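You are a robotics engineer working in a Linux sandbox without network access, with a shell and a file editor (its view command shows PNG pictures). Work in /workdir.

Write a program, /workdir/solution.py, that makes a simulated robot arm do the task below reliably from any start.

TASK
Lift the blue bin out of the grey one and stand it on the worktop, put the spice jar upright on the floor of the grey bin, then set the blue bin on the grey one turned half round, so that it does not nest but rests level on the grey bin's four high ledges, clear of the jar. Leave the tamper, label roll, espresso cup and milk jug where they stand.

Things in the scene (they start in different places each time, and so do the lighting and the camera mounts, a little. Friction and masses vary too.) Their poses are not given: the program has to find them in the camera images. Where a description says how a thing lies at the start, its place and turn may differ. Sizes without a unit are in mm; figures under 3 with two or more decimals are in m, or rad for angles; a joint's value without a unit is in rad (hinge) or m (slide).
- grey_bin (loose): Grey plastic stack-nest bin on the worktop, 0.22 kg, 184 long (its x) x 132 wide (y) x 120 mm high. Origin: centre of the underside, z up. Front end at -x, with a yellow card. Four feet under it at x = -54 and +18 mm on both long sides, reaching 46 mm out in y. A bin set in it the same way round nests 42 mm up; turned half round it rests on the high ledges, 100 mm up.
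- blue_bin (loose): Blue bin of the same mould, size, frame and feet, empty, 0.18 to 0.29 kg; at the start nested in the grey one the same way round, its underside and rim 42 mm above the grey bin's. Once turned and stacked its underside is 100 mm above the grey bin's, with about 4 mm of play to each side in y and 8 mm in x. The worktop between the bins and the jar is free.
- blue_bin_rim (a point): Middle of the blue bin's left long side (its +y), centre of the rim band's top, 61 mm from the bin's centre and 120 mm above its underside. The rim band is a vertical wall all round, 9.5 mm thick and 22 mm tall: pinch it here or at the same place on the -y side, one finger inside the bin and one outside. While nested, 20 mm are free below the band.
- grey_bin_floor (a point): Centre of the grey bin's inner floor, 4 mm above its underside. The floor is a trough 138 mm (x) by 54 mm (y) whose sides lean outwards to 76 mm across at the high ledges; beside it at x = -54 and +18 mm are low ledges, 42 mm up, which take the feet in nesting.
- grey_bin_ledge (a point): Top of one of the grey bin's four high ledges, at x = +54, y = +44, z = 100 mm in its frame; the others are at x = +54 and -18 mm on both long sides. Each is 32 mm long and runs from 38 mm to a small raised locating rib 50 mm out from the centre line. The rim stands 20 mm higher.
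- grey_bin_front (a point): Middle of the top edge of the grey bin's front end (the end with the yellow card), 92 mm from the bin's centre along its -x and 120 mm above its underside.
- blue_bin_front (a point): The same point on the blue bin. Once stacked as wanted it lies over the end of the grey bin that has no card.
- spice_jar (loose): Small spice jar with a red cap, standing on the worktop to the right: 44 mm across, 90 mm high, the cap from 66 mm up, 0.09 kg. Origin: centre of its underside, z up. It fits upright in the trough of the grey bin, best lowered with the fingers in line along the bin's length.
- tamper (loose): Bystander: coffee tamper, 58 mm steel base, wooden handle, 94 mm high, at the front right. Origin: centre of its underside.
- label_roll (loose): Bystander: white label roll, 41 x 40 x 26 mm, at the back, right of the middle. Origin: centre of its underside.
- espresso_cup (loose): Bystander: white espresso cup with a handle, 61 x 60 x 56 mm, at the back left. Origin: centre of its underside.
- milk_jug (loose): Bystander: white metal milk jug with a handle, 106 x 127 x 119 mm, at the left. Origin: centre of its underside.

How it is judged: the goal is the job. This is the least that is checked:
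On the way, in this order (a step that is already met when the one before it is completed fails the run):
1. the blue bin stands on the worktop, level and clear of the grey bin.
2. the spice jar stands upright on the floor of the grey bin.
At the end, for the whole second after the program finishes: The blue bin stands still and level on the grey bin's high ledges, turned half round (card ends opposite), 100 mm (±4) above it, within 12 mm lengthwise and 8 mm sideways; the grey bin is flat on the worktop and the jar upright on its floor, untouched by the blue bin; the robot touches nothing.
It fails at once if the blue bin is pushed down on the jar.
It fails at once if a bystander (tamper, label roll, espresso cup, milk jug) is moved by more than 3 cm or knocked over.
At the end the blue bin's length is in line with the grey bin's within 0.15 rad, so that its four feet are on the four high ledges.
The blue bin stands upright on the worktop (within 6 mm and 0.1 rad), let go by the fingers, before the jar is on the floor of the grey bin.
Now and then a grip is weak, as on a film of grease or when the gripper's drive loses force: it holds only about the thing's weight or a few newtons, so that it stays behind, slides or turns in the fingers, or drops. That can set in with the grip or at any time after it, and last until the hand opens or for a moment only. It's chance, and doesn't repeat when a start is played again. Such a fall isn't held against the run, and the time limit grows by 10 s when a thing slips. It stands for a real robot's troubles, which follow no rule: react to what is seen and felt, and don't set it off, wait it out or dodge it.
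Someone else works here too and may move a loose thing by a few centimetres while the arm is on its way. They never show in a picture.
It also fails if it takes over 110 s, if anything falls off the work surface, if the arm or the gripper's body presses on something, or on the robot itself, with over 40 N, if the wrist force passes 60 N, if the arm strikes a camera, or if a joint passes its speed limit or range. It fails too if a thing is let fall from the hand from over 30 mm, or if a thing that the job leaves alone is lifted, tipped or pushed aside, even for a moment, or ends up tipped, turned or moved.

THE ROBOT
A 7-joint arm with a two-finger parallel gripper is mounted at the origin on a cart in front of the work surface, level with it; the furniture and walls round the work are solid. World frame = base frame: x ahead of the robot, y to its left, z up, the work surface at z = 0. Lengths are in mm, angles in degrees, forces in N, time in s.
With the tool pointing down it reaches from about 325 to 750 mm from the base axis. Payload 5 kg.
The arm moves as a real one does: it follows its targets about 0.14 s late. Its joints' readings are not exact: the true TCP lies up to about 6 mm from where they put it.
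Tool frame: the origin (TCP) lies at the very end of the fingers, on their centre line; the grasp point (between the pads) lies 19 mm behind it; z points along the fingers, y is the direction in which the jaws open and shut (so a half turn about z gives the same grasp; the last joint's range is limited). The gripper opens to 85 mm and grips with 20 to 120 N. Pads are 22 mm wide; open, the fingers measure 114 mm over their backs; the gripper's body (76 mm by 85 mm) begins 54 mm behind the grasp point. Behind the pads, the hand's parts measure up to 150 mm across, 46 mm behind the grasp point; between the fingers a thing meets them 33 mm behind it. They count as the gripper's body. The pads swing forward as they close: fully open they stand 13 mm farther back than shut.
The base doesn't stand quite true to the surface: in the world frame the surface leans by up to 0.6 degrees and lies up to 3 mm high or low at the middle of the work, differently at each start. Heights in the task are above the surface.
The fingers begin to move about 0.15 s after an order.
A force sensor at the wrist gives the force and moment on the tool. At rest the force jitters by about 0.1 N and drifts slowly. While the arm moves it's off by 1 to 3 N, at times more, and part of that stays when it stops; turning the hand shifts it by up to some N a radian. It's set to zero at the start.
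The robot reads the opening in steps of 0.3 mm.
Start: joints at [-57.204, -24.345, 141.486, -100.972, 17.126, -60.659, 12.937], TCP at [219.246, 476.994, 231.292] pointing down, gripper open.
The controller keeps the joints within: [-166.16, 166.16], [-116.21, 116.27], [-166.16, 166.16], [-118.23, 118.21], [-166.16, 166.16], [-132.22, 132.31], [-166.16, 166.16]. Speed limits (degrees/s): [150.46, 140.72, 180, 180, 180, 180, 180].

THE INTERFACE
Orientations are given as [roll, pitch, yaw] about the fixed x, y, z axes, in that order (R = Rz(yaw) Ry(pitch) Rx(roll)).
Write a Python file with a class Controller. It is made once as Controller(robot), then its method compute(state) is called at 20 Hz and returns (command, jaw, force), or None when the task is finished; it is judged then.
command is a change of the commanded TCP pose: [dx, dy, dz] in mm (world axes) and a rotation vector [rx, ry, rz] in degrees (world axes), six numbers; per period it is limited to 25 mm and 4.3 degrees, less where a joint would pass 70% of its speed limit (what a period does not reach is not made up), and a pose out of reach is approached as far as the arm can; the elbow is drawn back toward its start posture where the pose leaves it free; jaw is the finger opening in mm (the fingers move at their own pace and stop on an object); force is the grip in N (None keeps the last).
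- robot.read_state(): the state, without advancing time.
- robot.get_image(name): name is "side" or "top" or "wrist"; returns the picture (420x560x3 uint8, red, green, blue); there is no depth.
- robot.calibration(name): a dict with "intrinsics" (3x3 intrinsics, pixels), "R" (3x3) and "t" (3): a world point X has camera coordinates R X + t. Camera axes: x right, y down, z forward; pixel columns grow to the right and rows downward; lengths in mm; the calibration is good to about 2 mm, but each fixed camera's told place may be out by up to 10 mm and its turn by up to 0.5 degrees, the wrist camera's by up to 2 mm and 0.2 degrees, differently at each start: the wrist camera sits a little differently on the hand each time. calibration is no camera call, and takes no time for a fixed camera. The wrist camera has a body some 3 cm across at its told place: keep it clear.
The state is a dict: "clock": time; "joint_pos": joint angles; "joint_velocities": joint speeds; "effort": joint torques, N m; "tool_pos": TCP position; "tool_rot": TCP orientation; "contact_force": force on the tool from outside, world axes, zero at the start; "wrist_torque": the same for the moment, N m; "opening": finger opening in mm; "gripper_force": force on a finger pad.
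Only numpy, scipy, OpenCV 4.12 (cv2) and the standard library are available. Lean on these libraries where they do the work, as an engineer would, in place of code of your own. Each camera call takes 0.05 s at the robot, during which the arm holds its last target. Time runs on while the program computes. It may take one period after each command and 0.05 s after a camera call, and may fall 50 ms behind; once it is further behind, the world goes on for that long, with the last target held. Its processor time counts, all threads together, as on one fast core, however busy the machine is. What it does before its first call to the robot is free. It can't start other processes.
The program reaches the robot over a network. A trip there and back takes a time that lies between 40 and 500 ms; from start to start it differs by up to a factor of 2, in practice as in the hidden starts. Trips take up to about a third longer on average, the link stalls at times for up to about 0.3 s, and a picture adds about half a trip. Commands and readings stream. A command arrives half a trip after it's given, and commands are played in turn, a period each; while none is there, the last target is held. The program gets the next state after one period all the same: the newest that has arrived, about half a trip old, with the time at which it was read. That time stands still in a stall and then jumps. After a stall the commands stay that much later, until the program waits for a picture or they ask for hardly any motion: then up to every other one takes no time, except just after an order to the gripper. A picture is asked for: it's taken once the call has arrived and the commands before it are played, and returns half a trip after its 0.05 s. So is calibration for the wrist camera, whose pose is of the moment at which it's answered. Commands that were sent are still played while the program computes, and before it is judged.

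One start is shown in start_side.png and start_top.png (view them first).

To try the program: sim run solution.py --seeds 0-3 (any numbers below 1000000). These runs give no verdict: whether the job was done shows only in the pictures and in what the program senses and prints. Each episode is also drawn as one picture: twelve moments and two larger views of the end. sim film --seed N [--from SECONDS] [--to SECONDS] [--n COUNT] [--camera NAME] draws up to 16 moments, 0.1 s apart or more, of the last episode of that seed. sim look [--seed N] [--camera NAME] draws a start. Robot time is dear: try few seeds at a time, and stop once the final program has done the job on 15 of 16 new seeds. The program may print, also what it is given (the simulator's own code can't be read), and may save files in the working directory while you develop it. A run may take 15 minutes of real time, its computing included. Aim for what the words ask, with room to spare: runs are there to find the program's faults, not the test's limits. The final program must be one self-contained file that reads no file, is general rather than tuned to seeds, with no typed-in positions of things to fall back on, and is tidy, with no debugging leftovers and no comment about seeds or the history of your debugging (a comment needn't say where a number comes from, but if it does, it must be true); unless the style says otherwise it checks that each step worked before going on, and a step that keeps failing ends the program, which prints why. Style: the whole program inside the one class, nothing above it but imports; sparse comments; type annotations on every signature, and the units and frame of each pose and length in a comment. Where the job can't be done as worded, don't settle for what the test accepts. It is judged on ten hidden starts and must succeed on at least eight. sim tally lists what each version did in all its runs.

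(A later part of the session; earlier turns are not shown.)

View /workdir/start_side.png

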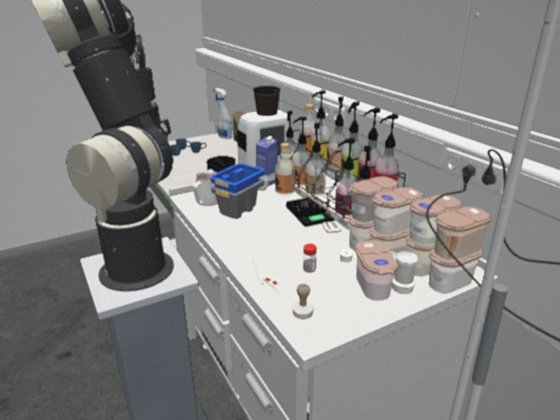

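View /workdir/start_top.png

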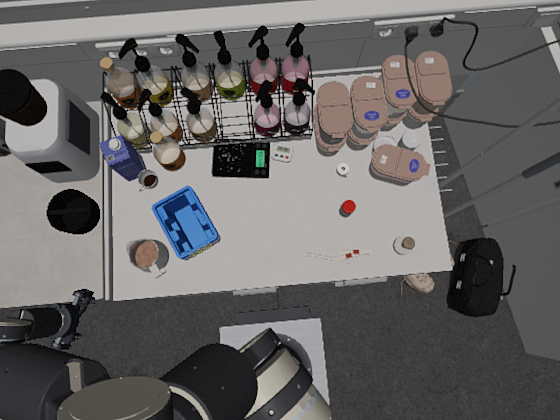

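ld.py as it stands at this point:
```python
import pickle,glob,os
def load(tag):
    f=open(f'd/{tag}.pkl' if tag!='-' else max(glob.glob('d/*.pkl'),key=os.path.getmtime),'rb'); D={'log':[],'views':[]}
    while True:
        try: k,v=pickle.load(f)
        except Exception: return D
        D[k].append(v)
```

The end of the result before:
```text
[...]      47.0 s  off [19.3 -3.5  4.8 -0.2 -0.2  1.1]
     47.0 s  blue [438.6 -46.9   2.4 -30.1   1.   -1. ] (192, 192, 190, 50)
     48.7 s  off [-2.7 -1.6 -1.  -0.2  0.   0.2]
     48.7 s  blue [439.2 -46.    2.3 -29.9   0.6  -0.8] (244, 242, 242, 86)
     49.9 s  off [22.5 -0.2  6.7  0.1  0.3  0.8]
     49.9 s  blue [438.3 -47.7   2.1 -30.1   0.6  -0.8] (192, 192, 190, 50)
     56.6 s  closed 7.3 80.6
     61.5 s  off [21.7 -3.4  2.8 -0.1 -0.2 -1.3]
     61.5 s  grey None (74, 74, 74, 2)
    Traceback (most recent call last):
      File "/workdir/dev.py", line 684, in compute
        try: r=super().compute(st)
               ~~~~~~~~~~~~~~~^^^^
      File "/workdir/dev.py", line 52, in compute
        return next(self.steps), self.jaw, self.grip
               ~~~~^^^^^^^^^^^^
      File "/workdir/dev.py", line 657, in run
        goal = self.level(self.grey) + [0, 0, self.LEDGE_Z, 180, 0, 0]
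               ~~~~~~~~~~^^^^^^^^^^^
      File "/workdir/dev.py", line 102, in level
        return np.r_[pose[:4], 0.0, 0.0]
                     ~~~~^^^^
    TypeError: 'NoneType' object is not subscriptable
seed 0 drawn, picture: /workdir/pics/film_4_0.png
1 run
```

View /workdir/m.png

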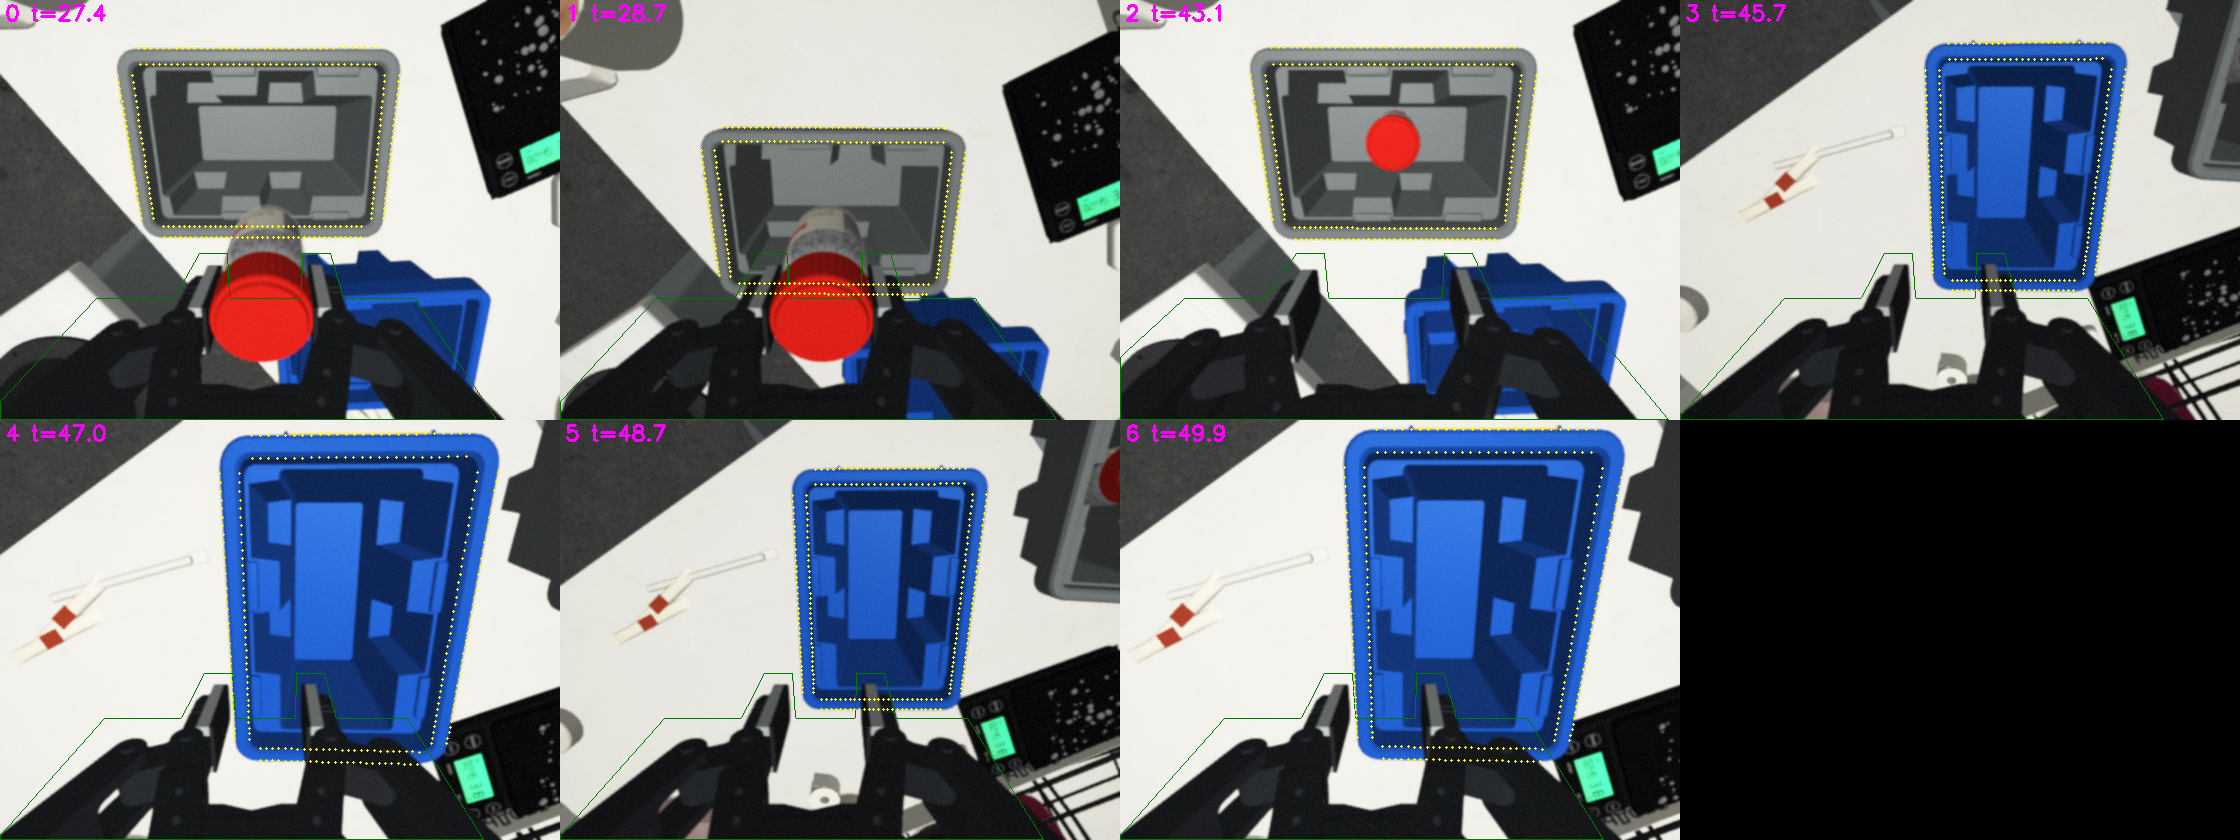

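```bash
cd /workdir; cat > lj.py <<'E'
import sys,numpy as np
from ld import load
np.set_printoptions(precision=1,suppress=True,linewidth=190)
D=load(sys.argv[1])
for s,t,j in D['log'][::int(sys.argv[4]) if len(sys.argv)>4 else 1]:
    if float(sys.argv[2])<=s['clock']<=float(sys.argv[3]): print(f"{s['clock']:.2f}",t[:4],s['tool_pos'],s['joint_pos'],s['joint_velocities'].round(),s['contact_force'][2].round(1))
E
python3 lj.py - 43 57 3; python3 lj.py - 26.2 33 2
```

```text
43.23 [420.8 118.4 221.   56.8] [421.9 119.  203.1] [ -85.5  -29.5  112.9 -118.    33.9  -54.8  -47.5] [ 1. -3. -0.  0.  0. -0. -0.] 0.3
43.39 [421.3 111.1 240.3  59.8] [421.3 118.9 203. ] [ -85.4  -29.7  112.8 -118.    33.9  -54.9  -47.5] [ 2.  0. -3.  0.  0. -3.  0.] -0.7
43.55 [422.6  92.7 250.   67.5] [420.8 117.7 211.8] [ -84.4  -29.3  111.  -117.3   33.1  -56.5  -47.3] [ 12.   5. -21.   9.  -9. -17.   1.] -1.6
43.70 [424.4  67.  250.   78.3] [421.9 116.2 228.1] [ -82.5  -28.1  107.9 -116.1   31.4  -58.8  -47.9] [ 13.  11. -20.   7. -16. -16. -14.] 0.1
43.84 [426.3  41.3 250.   89. ] [422.8 105.9 242.6] [ -80.9  -25.9  105.2 -115.5   28.5  -60.6  -51.7] [  9.  21. -16.  -0. -24.  -6. -40.] 1.1
43.99 [428.1  15.5 250.   99.8] [424.   86.4 248.4] [ -80.4  -22.2  103.8 -116.2   24.8  -60.7  -60. ] [ -2.  25.  -4.  -8. -23.   3. -66.] 1.5
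44.14 [429.9 -10.2 250.  110.5] [424.7  66.  248.4] [ -81.1  -19.2  103.3 -117.1   22.3  -60.3  -68.6] [ -6.  12.  -3.  -3.  -8.   1. -37.] 0.8
44.30 [431.8 -35.9 250.  121.3] [426.6  47.5 248.5] [ -82.4  -18.2  102.9 -117.5   20.9  -60.1  -78.4] [-13.   4.  -2.  -2.  -8.   1. -78.] -1.2
44.44 [433.6 -61.6 250.  132. ] [428.5  23.  248.6] [ -84.9  -17.6  102.8 -117.7   19.9  -59.9  -90.3] [-20.   5.  -0.  -1.  -7.   1. -85.] -0.4
44.58 [435.3 -86.1 248.1 142.2] [430.3  -1.5 248.8] [ -87.7  -16.7  103.  -117.8   18.8  -59.8 -101.6] [-21.   8.   4.  -0. -10.   1. -82.] -0.6
44.74 [ 436.4 -100.8  233.   148.4] [432.2 -30.5 248.7] [ -91.2  -14.8  104.1 -117.8   16.6  -59.7 -114.8] [-21.  13.   9.   0. -16.   1. -75.] -2.0
44.88 [ 436.6 -104.5  216.1  149.9] [433.5 -54.9 248.5] [ -94.3  -12.6  105.7 -117.8   13.9  -59.6 -125.1] [-23.  18.  15.   0. -21.   0. -69.] -0.2
45.06 [ 436.6 -104.5  210.4  149.9] [436.3 -78.7 245.4] [ -99.6   -9.8  110.2 -117.8   11.4  -59.1 -136.8] [-48.   5.  44.   0.   3.  11. -67.] 1.8
45.18 [ 436.6 -104.5  210.4  149.9] [439.3 -89.1 236.2] [-106.9  -11.4  116.2 -117.8   13.7  -57.1 -145.1] [-60. -29.  43.  -0.  29.  18. -61.] 0.6
45.35 [ 436.6 -104.5  210.4  149.9] [ 436.7 -105.1  217.7] [-114.   -18.   119.9 -117.9   19.6  -54.4 -153.7] [-23. -41.   6.  -0.  33.  12. -36.] -0.3
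45.83 [ 436.4 -100.1  200.2  150.1] [438.9 -99.7 210.2] [-115.   -20.2  120.4 -118.    22.7  -53.2 -157.1] [-1. -2.  0. -0.  0.  0. -0.] 0.4
46.00 [430.5 -99.7 175.8 150.1] [ 437.9 -102.3  208.8] [-115.2  -21.   120.5 -118.    22.8  -53.1 -157.1] [-1. -5.  0. -0.  2.  0. -4.] -0.0
46.13 [424.6 -99.4 151.3 150.1] [437.5 -99.4 205.3] [-115.6  -22.3  120.  -118.    25.   -52.8 -159.5] [ -6. -20.  -8.   0.  33.   4. -35.] 0.8
46.31 [422.3 -99.2 141.6 150.1] [ 437.9 -102.5  188.6] [-117.9  -28.1  120.  -118.    31.2  -51.3 -165.2] [-24. -34.  26.   0.  19.  15. -13.] -0.9
46.46 [422.3 -99.2 141.6 150.1] [ 438.2 -104.6  164. ] [-121.9  -31.5  125.4 -118.    33.2  -48.8 -166. ] [-27. -12.  36.  -0.  10.  16.  -2.] -1.9
46.60 [422.3 -99.2 141.6 150.1] [ 439.  -106.1  149.3] [-124.9  -32.6  129.1 -118.    34.2  -47.1 -166.1] [-13.  -4.  15.  -0.   4.   8.  -0.] 0.3
47.08 [ 441.6 -102.7  152.   150. ] [ 441.6 -102.7  146.3] [-125.3  -32.5  130.1 -118.    34.5  -46.4 -166.1] [-0. -0.  0.  0. -0. -0. -0.] 0.3
47.25 [ 441.6 -102.7  174.2  150. ] [ 441.3 -103.3  146. ] [-125.3  -32.6  130.1 -118.    34.5  -46.4 -166.1] [-1. -1. -0.  0. -0.  0.  0.] -0.1
47.39 [ 441.6 -102.7  211.2  150. ] [ 440.3 -104.2  146.8] [-125.3  -32.5  129.9 -118.    34.3  -46.6 -166. ] [ 3.  2. -6. -0. -4. -7.  2.] -0.2
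47.53 [442.1 -98.9 233.8 150. ] [ 433.7 -108.3  157.2] [-124.   -31.6  127.7 -118.    33.   -48.6 -165.3] [ 16.  12. -25.   1. -14. -21.   7.] -1.8
47.68 [442.6 -95.  229.8 150.1] [ 432.  -108.6  185.4] [-120.5  -29.1  122.5 -116.8   30.3  -53.  -163.9] [ 30.  21. -44.  14. -22. -37.  10.] -0.3
47.83 [442.8 -93.7 216.3 150.1] [ 435.  -104.8  218. ] [-115.9  -26.1  116.3 -114.9   27.6  -57.6 -162.7] [ 30.  18. -37.  10. -12. -23.   6.] 1.3
47.97 [442.8 -93.7 214.6 150.1] [437.  -97.8 230.6] [-113.   -24.6  113.3 -114.3   26.9  -59.1 -162.3] [ 9.  2. -6. -0.  0.  0.  1.] 1.2
48.14 [442.8 -93.7 214.6 150.1] [438.8 -94.8 221.3] [-113.3  -25.5  114.6 -115.3   27.6  -57.2 -162.4] [-10.  -9.  17.  -7.   7.  14.  -2.] -0.7
48.28 [439.6 -95.5 211.8 149.9] [437.6 -98.1 212.7] [-114.6  -26.5  116.3 -115.8   28.2  -56.  -162.6] [-5. -3.  3. -1.  2.  3. -1.] -0.7
48.79 [435.3 -97.7 195.8 150. ] [440.1 -95.3 213.5] [-114.4  -26.   116.2 -115.8   28.3  -55.8 -162.7] [-0. -1.  0.  0.  0.  0.  0.] -0.2
48.95 [ 427.1 -101.9  165.5  150. ] [441.  -95.3 213.1] [-114.4  -26.1  116.3 -115.9   28.4  -55.6 -162.7] [-1. -1.  2. -2.  2.  5. -2.] 0.4
49.10 [ 421.4 -104.8  144.1  150.1] [439.1 -95.  204.1] [-115.2  -26.5  117.6 -116.9   29.3  -53.9 -163.4] [-10.  -5.  13. -10.  11.  15. -11.] 0.1
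49.23 [ 419.9 -105.5  138.8  150.1] [437.8 -96.1 187.2] [-117.7  -28.2  120.3 -118.    31.8  -51.4 -165.4] [-31. -19.  36.  -4.  15.  22.  -9.] 0.3
49.39 [ 419.9 -105.5  138.8  150.1] [ 439.7 -104.   159.4] [-123.5  -31.   127.5 -118.    33.3  -48.  -166. ] [-34. -14.  39.   0.   6.  17.  -1.] 0.1
49.55 [ 419.9 -105.5  138.8  150.1] [ 439.1 -111.   144.9] [-126.9  -32.2  131.2 -118.    33.8  -46.2 -166.1] [-8. -2.  8.  0.  1.  5. -0.] -0.4
50.04 [ 441.  -105.9  143.   150.2] [ 442.1 -106.1  145.1] [-126.6  -31.8  131.5 -118.    33.9  -45.9 -166.1] [-1. -1.  0. -0. -0. -0.  0.] 0.1
50.19 [ 437.4 -106.1  137.1  150.1] [ 441.7 -107.2  144.7] [-126.8  -31.9  131.5 -118.    33.9  -45.9 -166.1] [-1. -0.  0.  0. -0.  0.  0.] 0.2
50.34 [ 432.3 -106.4  128.8  150.1] [ 441.8 -107.5  143.6] [-127.   -31.9  131.8 -118.    33.9  -45.7 -166.1] [-3. -1.  4. -0.  1.  2.  0.] 0.3
50.48 [ 427.3 -106.7  120.4  150. ] [ 442.1 -107.8  140.2] [-127.6  -32.2  132.6 -118.    34.1  -45.3 -166.1] [-6. -3.  8.  0.  1.  4.  0.] -0.4
50.64 [ 422.4 -107.   112.5  149.9] [ 442.  -109.2  133.5] [-128.8  -32.8  134.1 -118.    34.4  -44.4 -166.1] [-8. -4. 10. -0.  2.  5. -0.] -0.3
50.73 [ 419.5 -107.2  107.7  149.9] [ 441.9 -110.3  129.3] [-129.6  -33.2  135.1 -118.    34.5  -43.9 -166.1] [-8. -4. 10.  0.  2.  6.  0.] 1.0
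50.94 [ 418.8 -107.2  106.6  149.9] [ 442.1 -111.7  119.1] [-131.3  -34.1  137.4 -118.    34.9  -42.5 -166.1] [-8. -4. 11. -0.  2.  6. -0.] -0.0
51.09 [ 418.8 -107.2  106.6  149.9] [ 441.8 -113.   114.2] [-132.2  -34.5  138.4 -118.    35.1  -41.9 -166.1] [-3. -2.  4.  0.  1.  4. -0.] -0.5
51.24 [ 418.8 -107.2  106.6  149.9] [ 442.3 -112.6  111. ] [-132.7  -34.7  139.2 -118.    35.2  -41.4 -166.1] [-3. -1.  4. -0.  1.  2. -0.] 0.5
51.39 [ 418.8 -107.2  106.6  149.9] [ 442.2 -112.9  109.7] [-132.9  -34.8  139.4 -118.    35.3  -41.3 -166.1] [-0. -0.  0. -0.  0.  0. -0.] 0.2
51.52 [ 418.8 -107.2  106.6  149.9] [ 442.3 -112.9  109.7] [-132.9  -34.9  139.4 -118.    35.3  -41.3 -166.1] [-0. -0.  0.  0.  0.  0. -0.] 0.3
51.68 [ 418.8 -107.2  106.6  149.9] [ 442.3 -112.9  109.7] [-132.9  -34.9  139.4 -118.    35.3  -41.2 -166.1] [-0.  0. -0.  0. -0. -0.  0.] 0.3
51.84 [ 418.8 -107.2  106.6  149.9] [ 442.3 -112.9  109.7] [-132.9  -34.9  139.4 -118.    35.3  -41.2 -166.1] [ 0.  0.  0. -0. -0. -0.  0.] -0.1
51.99 [ 418.8 -107.2  106.6  149.9] [ 442.3 -112.9  109.6] [-132.9  -34.9  139.5 -118.    35.3  -41.2 -166.1] [-0. -0.  0. -0. -0.  0. -0.] 0.3
52.13 [ 438.3 -111.9  109.1  149.6] [ 442.3 -112.8  109.6] [-132.9  -34.9  139.5 -118.    35.3  -41.2 -166.1] [-0. -0. -0.  0.  0.  0.  0.] 0.2
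52.29 [ 428.9 -109.6  107.9  149.7] [ 442.3 -112.8  109.6] [-132.9  -34.9  139.5 -118.    35.3  -41.2 -166.1] [-0.  0. -0. -0. -0.  0. -0.] 0.1
52.42 [ 420.8 -107.7  106.8  149.9] [ 442.3 -112.8  109.6] [-132.9  -34.9  139.5 -118.    35.3  -41.2 -166.1] [ 0. -0.  0.  0. -0.  0. -0.] 0.3
52.58 [ 418.8 -107.2  106.6  149.9] [ 442.5 -112.4  109.4] [-132.9  -34.9  139.5 -118.    35.3  -41.2 -166.1] [-0.  0.  1.  0. -0.  0.  0.] 0.2
52.74 [ 418.8 -107.2  106.6  149.9] [ 442.9 -111.7  109.2] [-132.9  -34.8  139.7 -118.    35.3  -41.1 -166.1] [-0.  1.  1. -0.  0.  0. -0.] -0.0
52.89 [ 418.8 -107.2  106.6  149.9] [ 443.2 -111.4  109.3] [-132.9  -34.7  139.7 -118.    35.3  -41.1 -166.1] [-0.  0.  0. -0.  0.  0. -0.] 0.3
53.05 [ 418.8 -107.2  106.6  149.9] [ 443.3 -111.3  109.4] [-133.   -34.7  139.7 -118.    35.3  -41.1 -166.1] [-0.  0.  0. -0.  0. -0.  0.] 0.1
53.19 [ 418.8 -107.2  106.6  149.9] [ 443.3 -111.4  109.3] [-133.   -34.7  139.7 -118.    35.3  -41.1 -166.1] [ 0. -0. -0.  0. -0.  0.  0.] -0.0
53.33 [ 418.8 -107.2  106.6  149.9] [ 443.3 -111.4  109.3] [-133.   -34.7  139.7 -118.    35.3  -41.1 -166.1] [ 0. -0.  0. -0. -0. -0.  0.] 0.2
53.48 [ 418.8 -107.2  106.6  149.9] [ 443.3 -111.4  109.3] [-133.   -34.7  139.7 -118.    35.3  -41.1 -166.1] [ 0. -0.  0. -0. -0. -0.  0.] 0.1
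53.64 [ 418.8 -107.2  106.6  149.9] [ 443.3 -111.3  109.3] [-133.   -34.7  139.7 -118.    35.3  -41.1 -166.1] [-0.  0. -0.  0.  0. -0. -0.] -0.1
53.77 [ 439.1 -110.6  108.9  149.7] [ 443.3 -111.4  109.3] [-133.   -34.7  139.7 -118.    35.3  -41.1 -166.1] [-0. -0. -0.  0. -0. -0.  0.] 0.1
53.92 [ 429.3 -109.   107.7  149.8] [ 443.3 -111.4  109.3] [-133.   -34.7  139.7 -118.    35.3  -41.1 -166.1] [ 0. -0.  0.  0.  0.  0.  0.] 0.3
54.08 [ 420.9 -107.6  106.8  149.9] [ 443.3 -111.3  109.3] [-133.   -34.7  139.7 -118.    35.3  -41.1 -166.1] [ 0. -0. -0.  0. -0. -0.  0.] 0.1
54.23 [ 418.8 -107.2  106.6  149.9] [ 443.3 -111.4  109.4] [-133.   -34.7  139.7 -118.    35.3  -41.1 -166.1] [-0. -0. -0.  0. -0.  0.  0.] 0.3
54.38 [ 418.8 -107.2  106.6  149.9] [ 443.3 -111.4  109.3] [-133.   -34.7  139.7 -118.    35.3  -41.1 -166.1] [ 0. -0.  0. -0. -0. -0. -0.] 0.0
54.54 [ 418.8 -107.2  106.6  149.9] [ 443.2 -111.4  109.3] [-133.   -34.7  139.7 -118.    35.2  -41.1 -166.1] [-0. -0.  0.  0. -0.  0. -0.] 0.2
54.69 [ 418.8 -107.2  106.6  149.9] [ 443.3 -111.5  109.3] [-133.   -34.7  139.7 -118.    35.2  -41.1 -166.1] [ 0.  0.  0. -0. -0.  0. -0.] -0.0
54.85 [ 418.8 -107.2  106.6  149.9] [ 443.3 -111.5  109.3] [-133.   -34.7  139.7 -118.    35.2  -41.1 -166.1] [-0. -0.  0. -0.  0. -0.  0.] 0.2
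54.98 [ 418.8 -107.2  106.6  149.9] [ 443.3 -111.5  109.3] [-133.   -34.7  139.7 -118.    35.2  -41.1 -166.1] [-0. -0. -0. -0. -0.  0.  0.] 0.1
55.14 [ 418.8 -107.2  106.6  149.9] [ 443.3 -111.5  109.3] [-133.   -34.7  139.7 -118.    35.2  -41.1 -166.1] [-0. -0.  0.  0. -0. -0.  0.] 0.2
55.27 [ 418.8 -107.2  106.6  149.9] [ 443.3 -111.5  109.3] [-133.   -34.7  139.7 -118.    35.2  -41.1 -166.1] [ 0. -0.  0. -0.  0. -0.  0.] 0.1
55.44 [ 439.1 -110.7  108.8  149.8] [ 443.3 -111.5  109.3] [-133.   -34.7  139.7 -118.    35.2  -41.1 -166.1] [-0.  0.  0.  0. -0.  0. -0.] 0.1
55.59 [ 429.3 -109.1  107.7  149.8] [ 443.3 -111.5  109.3] [-133.   -34.7  139.7 -118.    35.2  -41.1 -166.1] [ 0. -0.  0. -0.  0.  0.  0.] 0.1
55.75 [ 420.9 -107.6  106.8  149.9] [ 443.3 -111.5  109.3] [-133.   -34.7  139.7 -118.    35.2  -41.1 -166.1] [ 0. -0.  0. -0. -0.  0. -0.] -0.0
55.89 [ 418.8 -107.2  106.6  149.9] [ 443.3 -111.5  109.3] [-133.   -34.7  139.7 -118.    35.2  -41.1 -166.1] [-0. -0.  0. -0.  0.  0.  0.] 0.2
56.03 [ 418.8 -107.2  106.6  149.9] [ 443.3 -111.5  109.3] [-133.   -34.7  139.7 -118.    35.2  -41.1 -166.1] [-0. -0.  0.  0.  0.  0. -0.] 0.2
56.19 [ 418.8 -107.2  106.6  149.9] [ 443.3 -111.5  109.3] [-133.   -34.7  139.7 -118.    35.2  -41.1 -166.1] [-0. -0. -0. -0.  0. -0. -0.] 0.0
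56.34 [ 418.8 -107.2  106.6  149.9] [ 443.3 -111.5  109.3] [-133.   -34.7  139.7 -118.    35.2  -41.1 -166.1] [-0. -0. -0.  0. -0.  0. -0.] 0.6
56.46 [ 418.8 -107.2  106.6  149.9] [ 443.3 -111.5  109.3] [-133.   -34.7  139.7 -118.    35.2  -41.1 -166.2] [-0.  0. -0. -0.  0.  0.  1.] 8.5
56.62 [ 418.8 -107.2  107.6  149.9] [ 443.3 -111.5  109.3] [-133.   -34.7  139.7 -118.    35.2  -41.1 -166.1] [ 0.  0. -0. -0. -0. -0. -0.] 8.9
56.78 [ 418.8 -107.2  116.9  149.9] [ 443.3 -111.5  109.3] [-133.   -34.7  139.7 -118.    35.2  -41.1 -166.1] [-0. -0. -0. -0.  0.  0.  0.] 9.1
56.92 [ 418.8 -107.2  135.6  149.9] [ 443.3 -111.5  109.3] [-133.   -34.7  139.7 -118.    35.2  -41.1 -166.1] [ 0. -0. -0. -0.  0.  0.  0.] 8.8
26.22 [434.9  80.6 204.9  46.1] [470.1 -14.9 206.5] [-127.2  -13.1  156.4 -114.5    6.7  -53.4    8.8] [ 22.  20.  26. -17. -16.   3. -17.] -2.4
26.33 [428.2  99.1 204.9  51.7] [460.2  13.1 206.7] [-125.   -11.   159.7 -116.3    4.9  -53.2    6.7] [ 17.  16.  30. -13. -13.   1. -19.] -0.6
26.43 [423.9 110.9 204.9  55.3] [451.7  36.6 206.8] [-123.5   -9.6  162.8 -117.4    3.7  -53.1    4.7] [ 13.  12.  32.  -9. -11.   0. -21.] -1.6
26.53 [422.1 116.  204.9  56.8] [444.2  60.4 207.4] [-122.    -8.7  165.4 -118.     3.   -53.2    2. ] [ 20.   6.  16.  -3.  -3.  -2. -32.] -3.0
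26.63 [422.1 116.  204.9  56.8] [439.3  82.8 208.9] [-119.5   -8.4  166.  -118.     2.9  -53.4   -1.3] [ 28.   1.   0.  -0.  -1.  -3. -31.] -0.1
26.73 [422.1 116.  204.9  56.8] [434.2 102.1 209.1] [-116.8   -8.3  166.  -118.     2.8  -53.6   -4. ] [ 23.  -0.  -0.  -0.   0.  -1. -23.] -1.2
26.83 [422.1 116.  204.9  56.8] [430.4 115.  209.1] [-115.    -8.4  166.  -118.     2.8  -53.7   -5.7] [ 12.   0.   0.   0.   0.  -1. -12.] -1.9
26.92 [422.1 116.  204.9  56.8] [429.  119.3 209. ] [-114.5   -8.4  166.  -118.     2.8  -53.8   -6.4] [ 3. -0.  0. -0. -0. -0. -5.] -1.4
27.46 [431.3 122.6 207.7  56.7] [428.9 117.8 208.1] [-114.6   -8.5  166.1 -118.     2.8  -53.8   -6.8] [ 1. -0.  0. -0.  0. -0. -0.] -1.2
27.56 [436.8 134.3 206.9  56.7] [428.8 118.3 208.1] [-114.6   -8.5  166.1 -118.     2.8  -53.8   -6.8] [ 1. -0.  0. -0. -0.  0.  0.] -1.3
27.65 [443.1 147.7 206.   56.7] [428.7 118.5 208. ] [-114.5   -8.5  166.1 -118.     2.8  -53.8   -6.8] [ 0. -0.  0. -0. -0. -0. -0.] -1.0
27.77 [448.6 159.4 205.2  56.8] [428.2 118.5 207. ] [-114.5   -8.8  166.1 -118.     2.8  -53.8   -6.8] [ 1. -4. -0. -0.  1. -0.  0.] -0.3
27.85 [450.9 164.4 204.9  56.8] [427.9 121.  205. ] [-114.3   -9.4  166.1 -117.7    3.1  -53.9   -6.8] [  2. -12.  -0.  12.   4.  -1.   0.] -1.5
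27.93 [450.9 164.4 204.9  56.8] [432.9 131.  205.2] [-114.1  -10.6  166.  -116.3    3.4  -53.9   -6.8] [  3. -19.  -1.  22.   4.  -1.  -0.] -1.4
28.05 [450.9 164.4 204.9  56.8] [441.2 148.3 202.7] [-113.7  -13.2  166.  -113.7    3.9  -54.1   -6.8] [  3. -20.  -0.  17.   4.  -2.   0.] 0.2
28.14 [450.9 164.4 204.9  56.8] [444.8 156.7 200. ] [-113.5  -14.8  165.9 -112.4    4.2  -54.3   -6.7] [  2. -12.  -0.  11.   2.  -1.   0.] -2.6
28.26 [450.9 164.4 204.3  56.8] [447.1 161.2 199.6] [-113.4  -15.4  165.9 -111.7    4.4  -54.4   -6.7] [-0.  1. -0.  2.  1. -0.  0.] -2.0
28.86 [450.9 164.4 201.1  56.8] [449.2 163.7 203.5] [-113.5  -14.9  165.9 -111.5    4.4  -54.4   -6.7] [ 0. -0.  0.  0.  0. -0.  0.] -1.2
28.97 [450.9 164.4 195.4  56.8] [449.3 163.7 203.5] [-113.5  -14.9  165.9 -111.5    4.4  -54.4   -6.7] [-0.  0.  0. -0. -0. -0.  0.] -1.0
29.03 [450.9 164.4 187.2  56.8] [449.3 163.7 203.5] [-113.5  -14.9  165.9 -111.5    4.4  -54.4   -6.7] [-0. -0. -0. -0.  0.  0.  0.] -1.1
29.16 [450.9 164.4 178.3  56.8] [449.8 164.7 202.6] [-113.5  -15.   165.9 -111.5    4.5  -54.1   -6.8] [-0. -2. -0. -2.  1.  6. -2.] -0.4
29.26 [450.9 164.4 169.5  56.8] [449.8 164.8 198.4] [-113.6  -15.4  165.9 -111.9    4.7  -53.3   -6.9] [-1. -5.  0. -5.  2. 10. -2.] -0.5
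29.36 [450.9 164.4 160.6  56.8] [449.5 164.3 191.8] [-113.6  -16.1  165.9 -112.4    4.9  -52.2   -7.2] [-1. -8.  0. -5.  3. 12. -3.] -0.3
29.46 [450.9 164.4 151.7  56.8] [449.5 164.1 183.4] [-113.7  -17.   165.9 -113.     5.3  -50.8   -7.5] [ -1. -10.  -0.  -6.   4.  15.  -4.] -0.6
29.56 [450.9 164.4 142.9  56.8] [449.3 163.7 174.2] [-113.8  -18.   165.9 -113.7    5.7  -49.3   -7.9] [ -1. -11.   0.  -6.   4.  15.  -4.] -2.1
29.65 [450.9 164.4 134.   56.8] [449.2 163.6 165.9] [-113.8  -19.   165.9 -114.2    6.1  -47.8   -8.3] [ -1. -10.  -0.  -6.   5.  15.  -4.] -2.4
29.76 [450.9 164.4 125.2  56.8] [449.3 163.7 156.5] [-113.9  -20.1  165.9 -114.8    6.7  -46.2   -8.8] [ -1. -10.  -0.  -5.   5.  15.  -5.] -0.3
29.84 [450.9 164.4 116.3  56.8] [449.3 163.9 149.4] [-114.   -20.9  165.9 -115.2    7.1  -44.9   -9.2] [ -1. -10.   0.  -5.   5.  15.  -5.] -1.4
29.96 [450.9 164.4 107.4  56.8] [449.4 163.9 139.8] [-114.1  -22.2  165.9 -115.7    7.7  -43.2   -9.8] [ -1. -11.  -0.  -4.   6.  15.  -5.] -1.6
30.06 [450.9 164.4  98.6  56.8] [449.5 164.1 131.3] [-114.2  -23.3  165.9 -116.1    8.3  -41.7  -10.4] [ -1. -11.   0.  -4.   6.  15.  -6.] -0.7
30.15 [450.9 164.4  89.7  56.8] [449.5 164.1 123.2] [-114.2  -24.3  165.9 -116.5    9.   -40.3  -11. ] [ -1. -12.  -0.  -4.   7.  15.  -6.] -0.5
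30.15 [450.9 164.4  81.5  56.8] [449.5 164.1 123.2] [-114.2  -24.3  165.9 -116.5    9.   -40.3  -11. ] [ -1. -12.  -0.  -4.   7.  15.  -6.] -0.5
30.36 [450.9 164.4  75.8  56.8] [449.4 163.9 104.5] [-114.4  -26.9  165.9 -117.2   10.5  -37.3  -12.4] [ -1. -12.   0.  -3.   8.  14.  -7.] -2.2
30.46 [450.9 164.4  72.6  56.8] [448.8 162.5  97.5] [-114.5  -28.   165.9 -117.3   11.   -36.4  -12.9] [-0. -7.  0. -1.  2.  4. -2.] -2.1
30.53 [450.9 164.4  72.   56.8] [448.8 162.8  95. ] [-114.5  -28.3  165.9 -117.4   11.3  -36.   -13.1] [-0. -4. -0. -1.  6.  9. -5.] -0.4
30.65 [450.9 164.4  72.   56.8] [449.8 166.1  89.9] [-114.5  -29.   165.8 -117.6   12.3  -34.7  -14.1] [  0.  -9.  -2.  -2.  12.  12. -11.] -1.1
30.74 [450.9 164.4  72.   56.8] [449.9 165.1  83. ] [-114.4  -30.1  165.5 -117.7   13.4  -33.6  -15.1] [  2. -14.  -5.  -1.  12.  10. -11.] -0.9
30.86 [450.9 164.4  72.   56.8] [449.2 162.5  74. ] [-114.1  -31.7  164.9 -117.8   14.6  -32.7  -16.4] [  3. -11.  -4.  -0.   9.   6.  -9.] -1.3
30.96 [450.9 164.4  72.   56.8] [448.4 162.   69.7] [-113.8  -32.5  164.5 -117.8   15.4  -32.3  -17.1] [ 3. -4. -4.  0.  6.  2. -6.] -0.7
31.06 [450.9 164.4  72.   56.8] [448.5 162.8  69.6] [-113.6  -32.5  164.1 -117.8   15.9  -32.2  -17.7] [ 2.  1. -4.  0.  5.  0. -5.] -1.4
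31.15 [450.9 164.4  72.   56.8] [449.1 163.8  71.1] [-113.4  -32.4  163.8 -117.8   16.3  -32.2  -18.1] [ 2.  2. -4.  0.  4.  0. -4.] -0.9
31.26 [450.9 164.4  72.   56.8] [449.5 164.5  72.2] [-113.1  -32.3  163.4 -117.8   16.8  -32.2  -18.6] [ 2. -0. -3. -0.  4. -0. -4.] -1.4
31.36 [450.9 164.4  72.   56.8] [449.6 164.6  72.2] [-112.9  -32.4  163.  -117.7   17.2  -32.2  -19. ] [ 2. -2. -3.  1.  4.  0. -4.] -1.1
31.47 [450.9 164.4  72.   56.8] [449.7 164.4  71.5] [-112.7  -32.6  162.7 -117.7   17.6  -32.2  -19.4] [ 2. -2. -3.  0.  4. -0. -4.] -0.9
31.56 [450.9 164.4  72.   56.8] [449.6 164.1  71. ] [-112.5  -32.8  162.4 -117.7   17.9  -32.2  -19.7] [ 2. -2. -3.  0.  4. -0. -4.] -1.1
31.63 [450.9 164.4  72.   56.8] [449.4 163.9  70.8] [-112.4  -32.9  162.1 -117.7   18.2  -32.2  -20. ] [ 2. -1. -3.  0.  3. -0. -4.] -1.2
31.76 [449.8 164.   71.2  56.9] [449.4 164.   71. ] [-112.1  -33.   161.8 -117.6   18.6  -32.3  -20.5] [ 2. -1. -3.  0.  3. -0. -4.] -0.9
31.82 [450.3 164.2  71.5  56.8] [449.4 164.   71.1] [-112.   -33.1  161.6 -117.6   18.8  -32.3  -20.7] [ 2. -1. -3.  0.  3. -0. -3.] -0.9
31.82 [450.7 164.3  71.8  56.8] [449.4 164.   71.1] [-112.   -33.1  161.6 -117.6   18.8  -32.3  -20.7] [ 2. -1. -3.  0.  3. -0. -3.] -0.9
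32.05 [450.9 164.4  72.   56.8] [449.4 164.1  71.1] [-111.6  -33.3  160.9 -117.6   19.6  -32.4  -21.5] [ 2. -1. -3.  0.  3. -0. -3.] -1.0
32.14 [450.9 164.4  72.   56.8] [449.4 164.   71.1] [-111.5  -33.4  160.7 -117.5   19.8  -32.4  -21.7] [ 1. -1. -2.  0.  3. -0. -3.] -0.9
32.23 [450.9 164.4  72.   56.8] [449.7 164.1  71.2] [-111.4  -33.4  160.5 -117.5   20.1  -32.4  -22. ] [ 1. -1. -2.  1.  3. -0. -3.] -1.2
32.35 [450.9 164.4  72.   56.8] [450.2 164.3  71.6] [-111.3  -33.5  160.2 -117.4   20.4  -32.5  -22.3] [ 1. -0. -3.  1.  3. -0. -3.] -1.4
32.44 [450.9 164.4  72.   56.8] [450.6 164.4  72. ] [-111.2  -33.5  159.9 -117.4   20.7  -32.5  -22.6] [ 1. -0. -3.  1.  3. -0. -3.] -0.9
32.55 [450.9 164.4  72.   56.8] [450.9 164.5  72.3] [-111.   -33.6  159.7 -117.3   21.   -32.5  -22.9] [ 1. -1. -2.  0.  3. -0. -3.] -1.2
32.66 [450.9 164.4  72.   56.8] [450.9 164.5  72.3] [-110.9  -33.6  159.4 -117.3   21.2  -32.6  -23.2] [ 1. -1. -2.  0.  3. -0. -3.] -1.3
32.75 [450.9 164.4  71.8  56.8] [450.8 164.5  72.2] [-110.8  -33.7  159.2 -117.3   21.5  -32.6  -23.4] [ 1. -1. -2.  0.  3. -0. -3.] -1.0
32.86 [450.9 164.4  71.4  56.8] [450.8 164.5  72.1] [-110.6  -33.8  159.  -117.3   21.7  -32.6  -23.7] [ 1. -1. -2.  0.  2. -0. -2.] -1.1
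32.95 [450.9 164.4  71.2  56.8] [450.9 164.5  72.2] [-110.5  -33.9  158.8 -117.2   22.   -32.6  -23.9] [ 1. -1. -2.  0.  2. -0. -2.] -1.2
```

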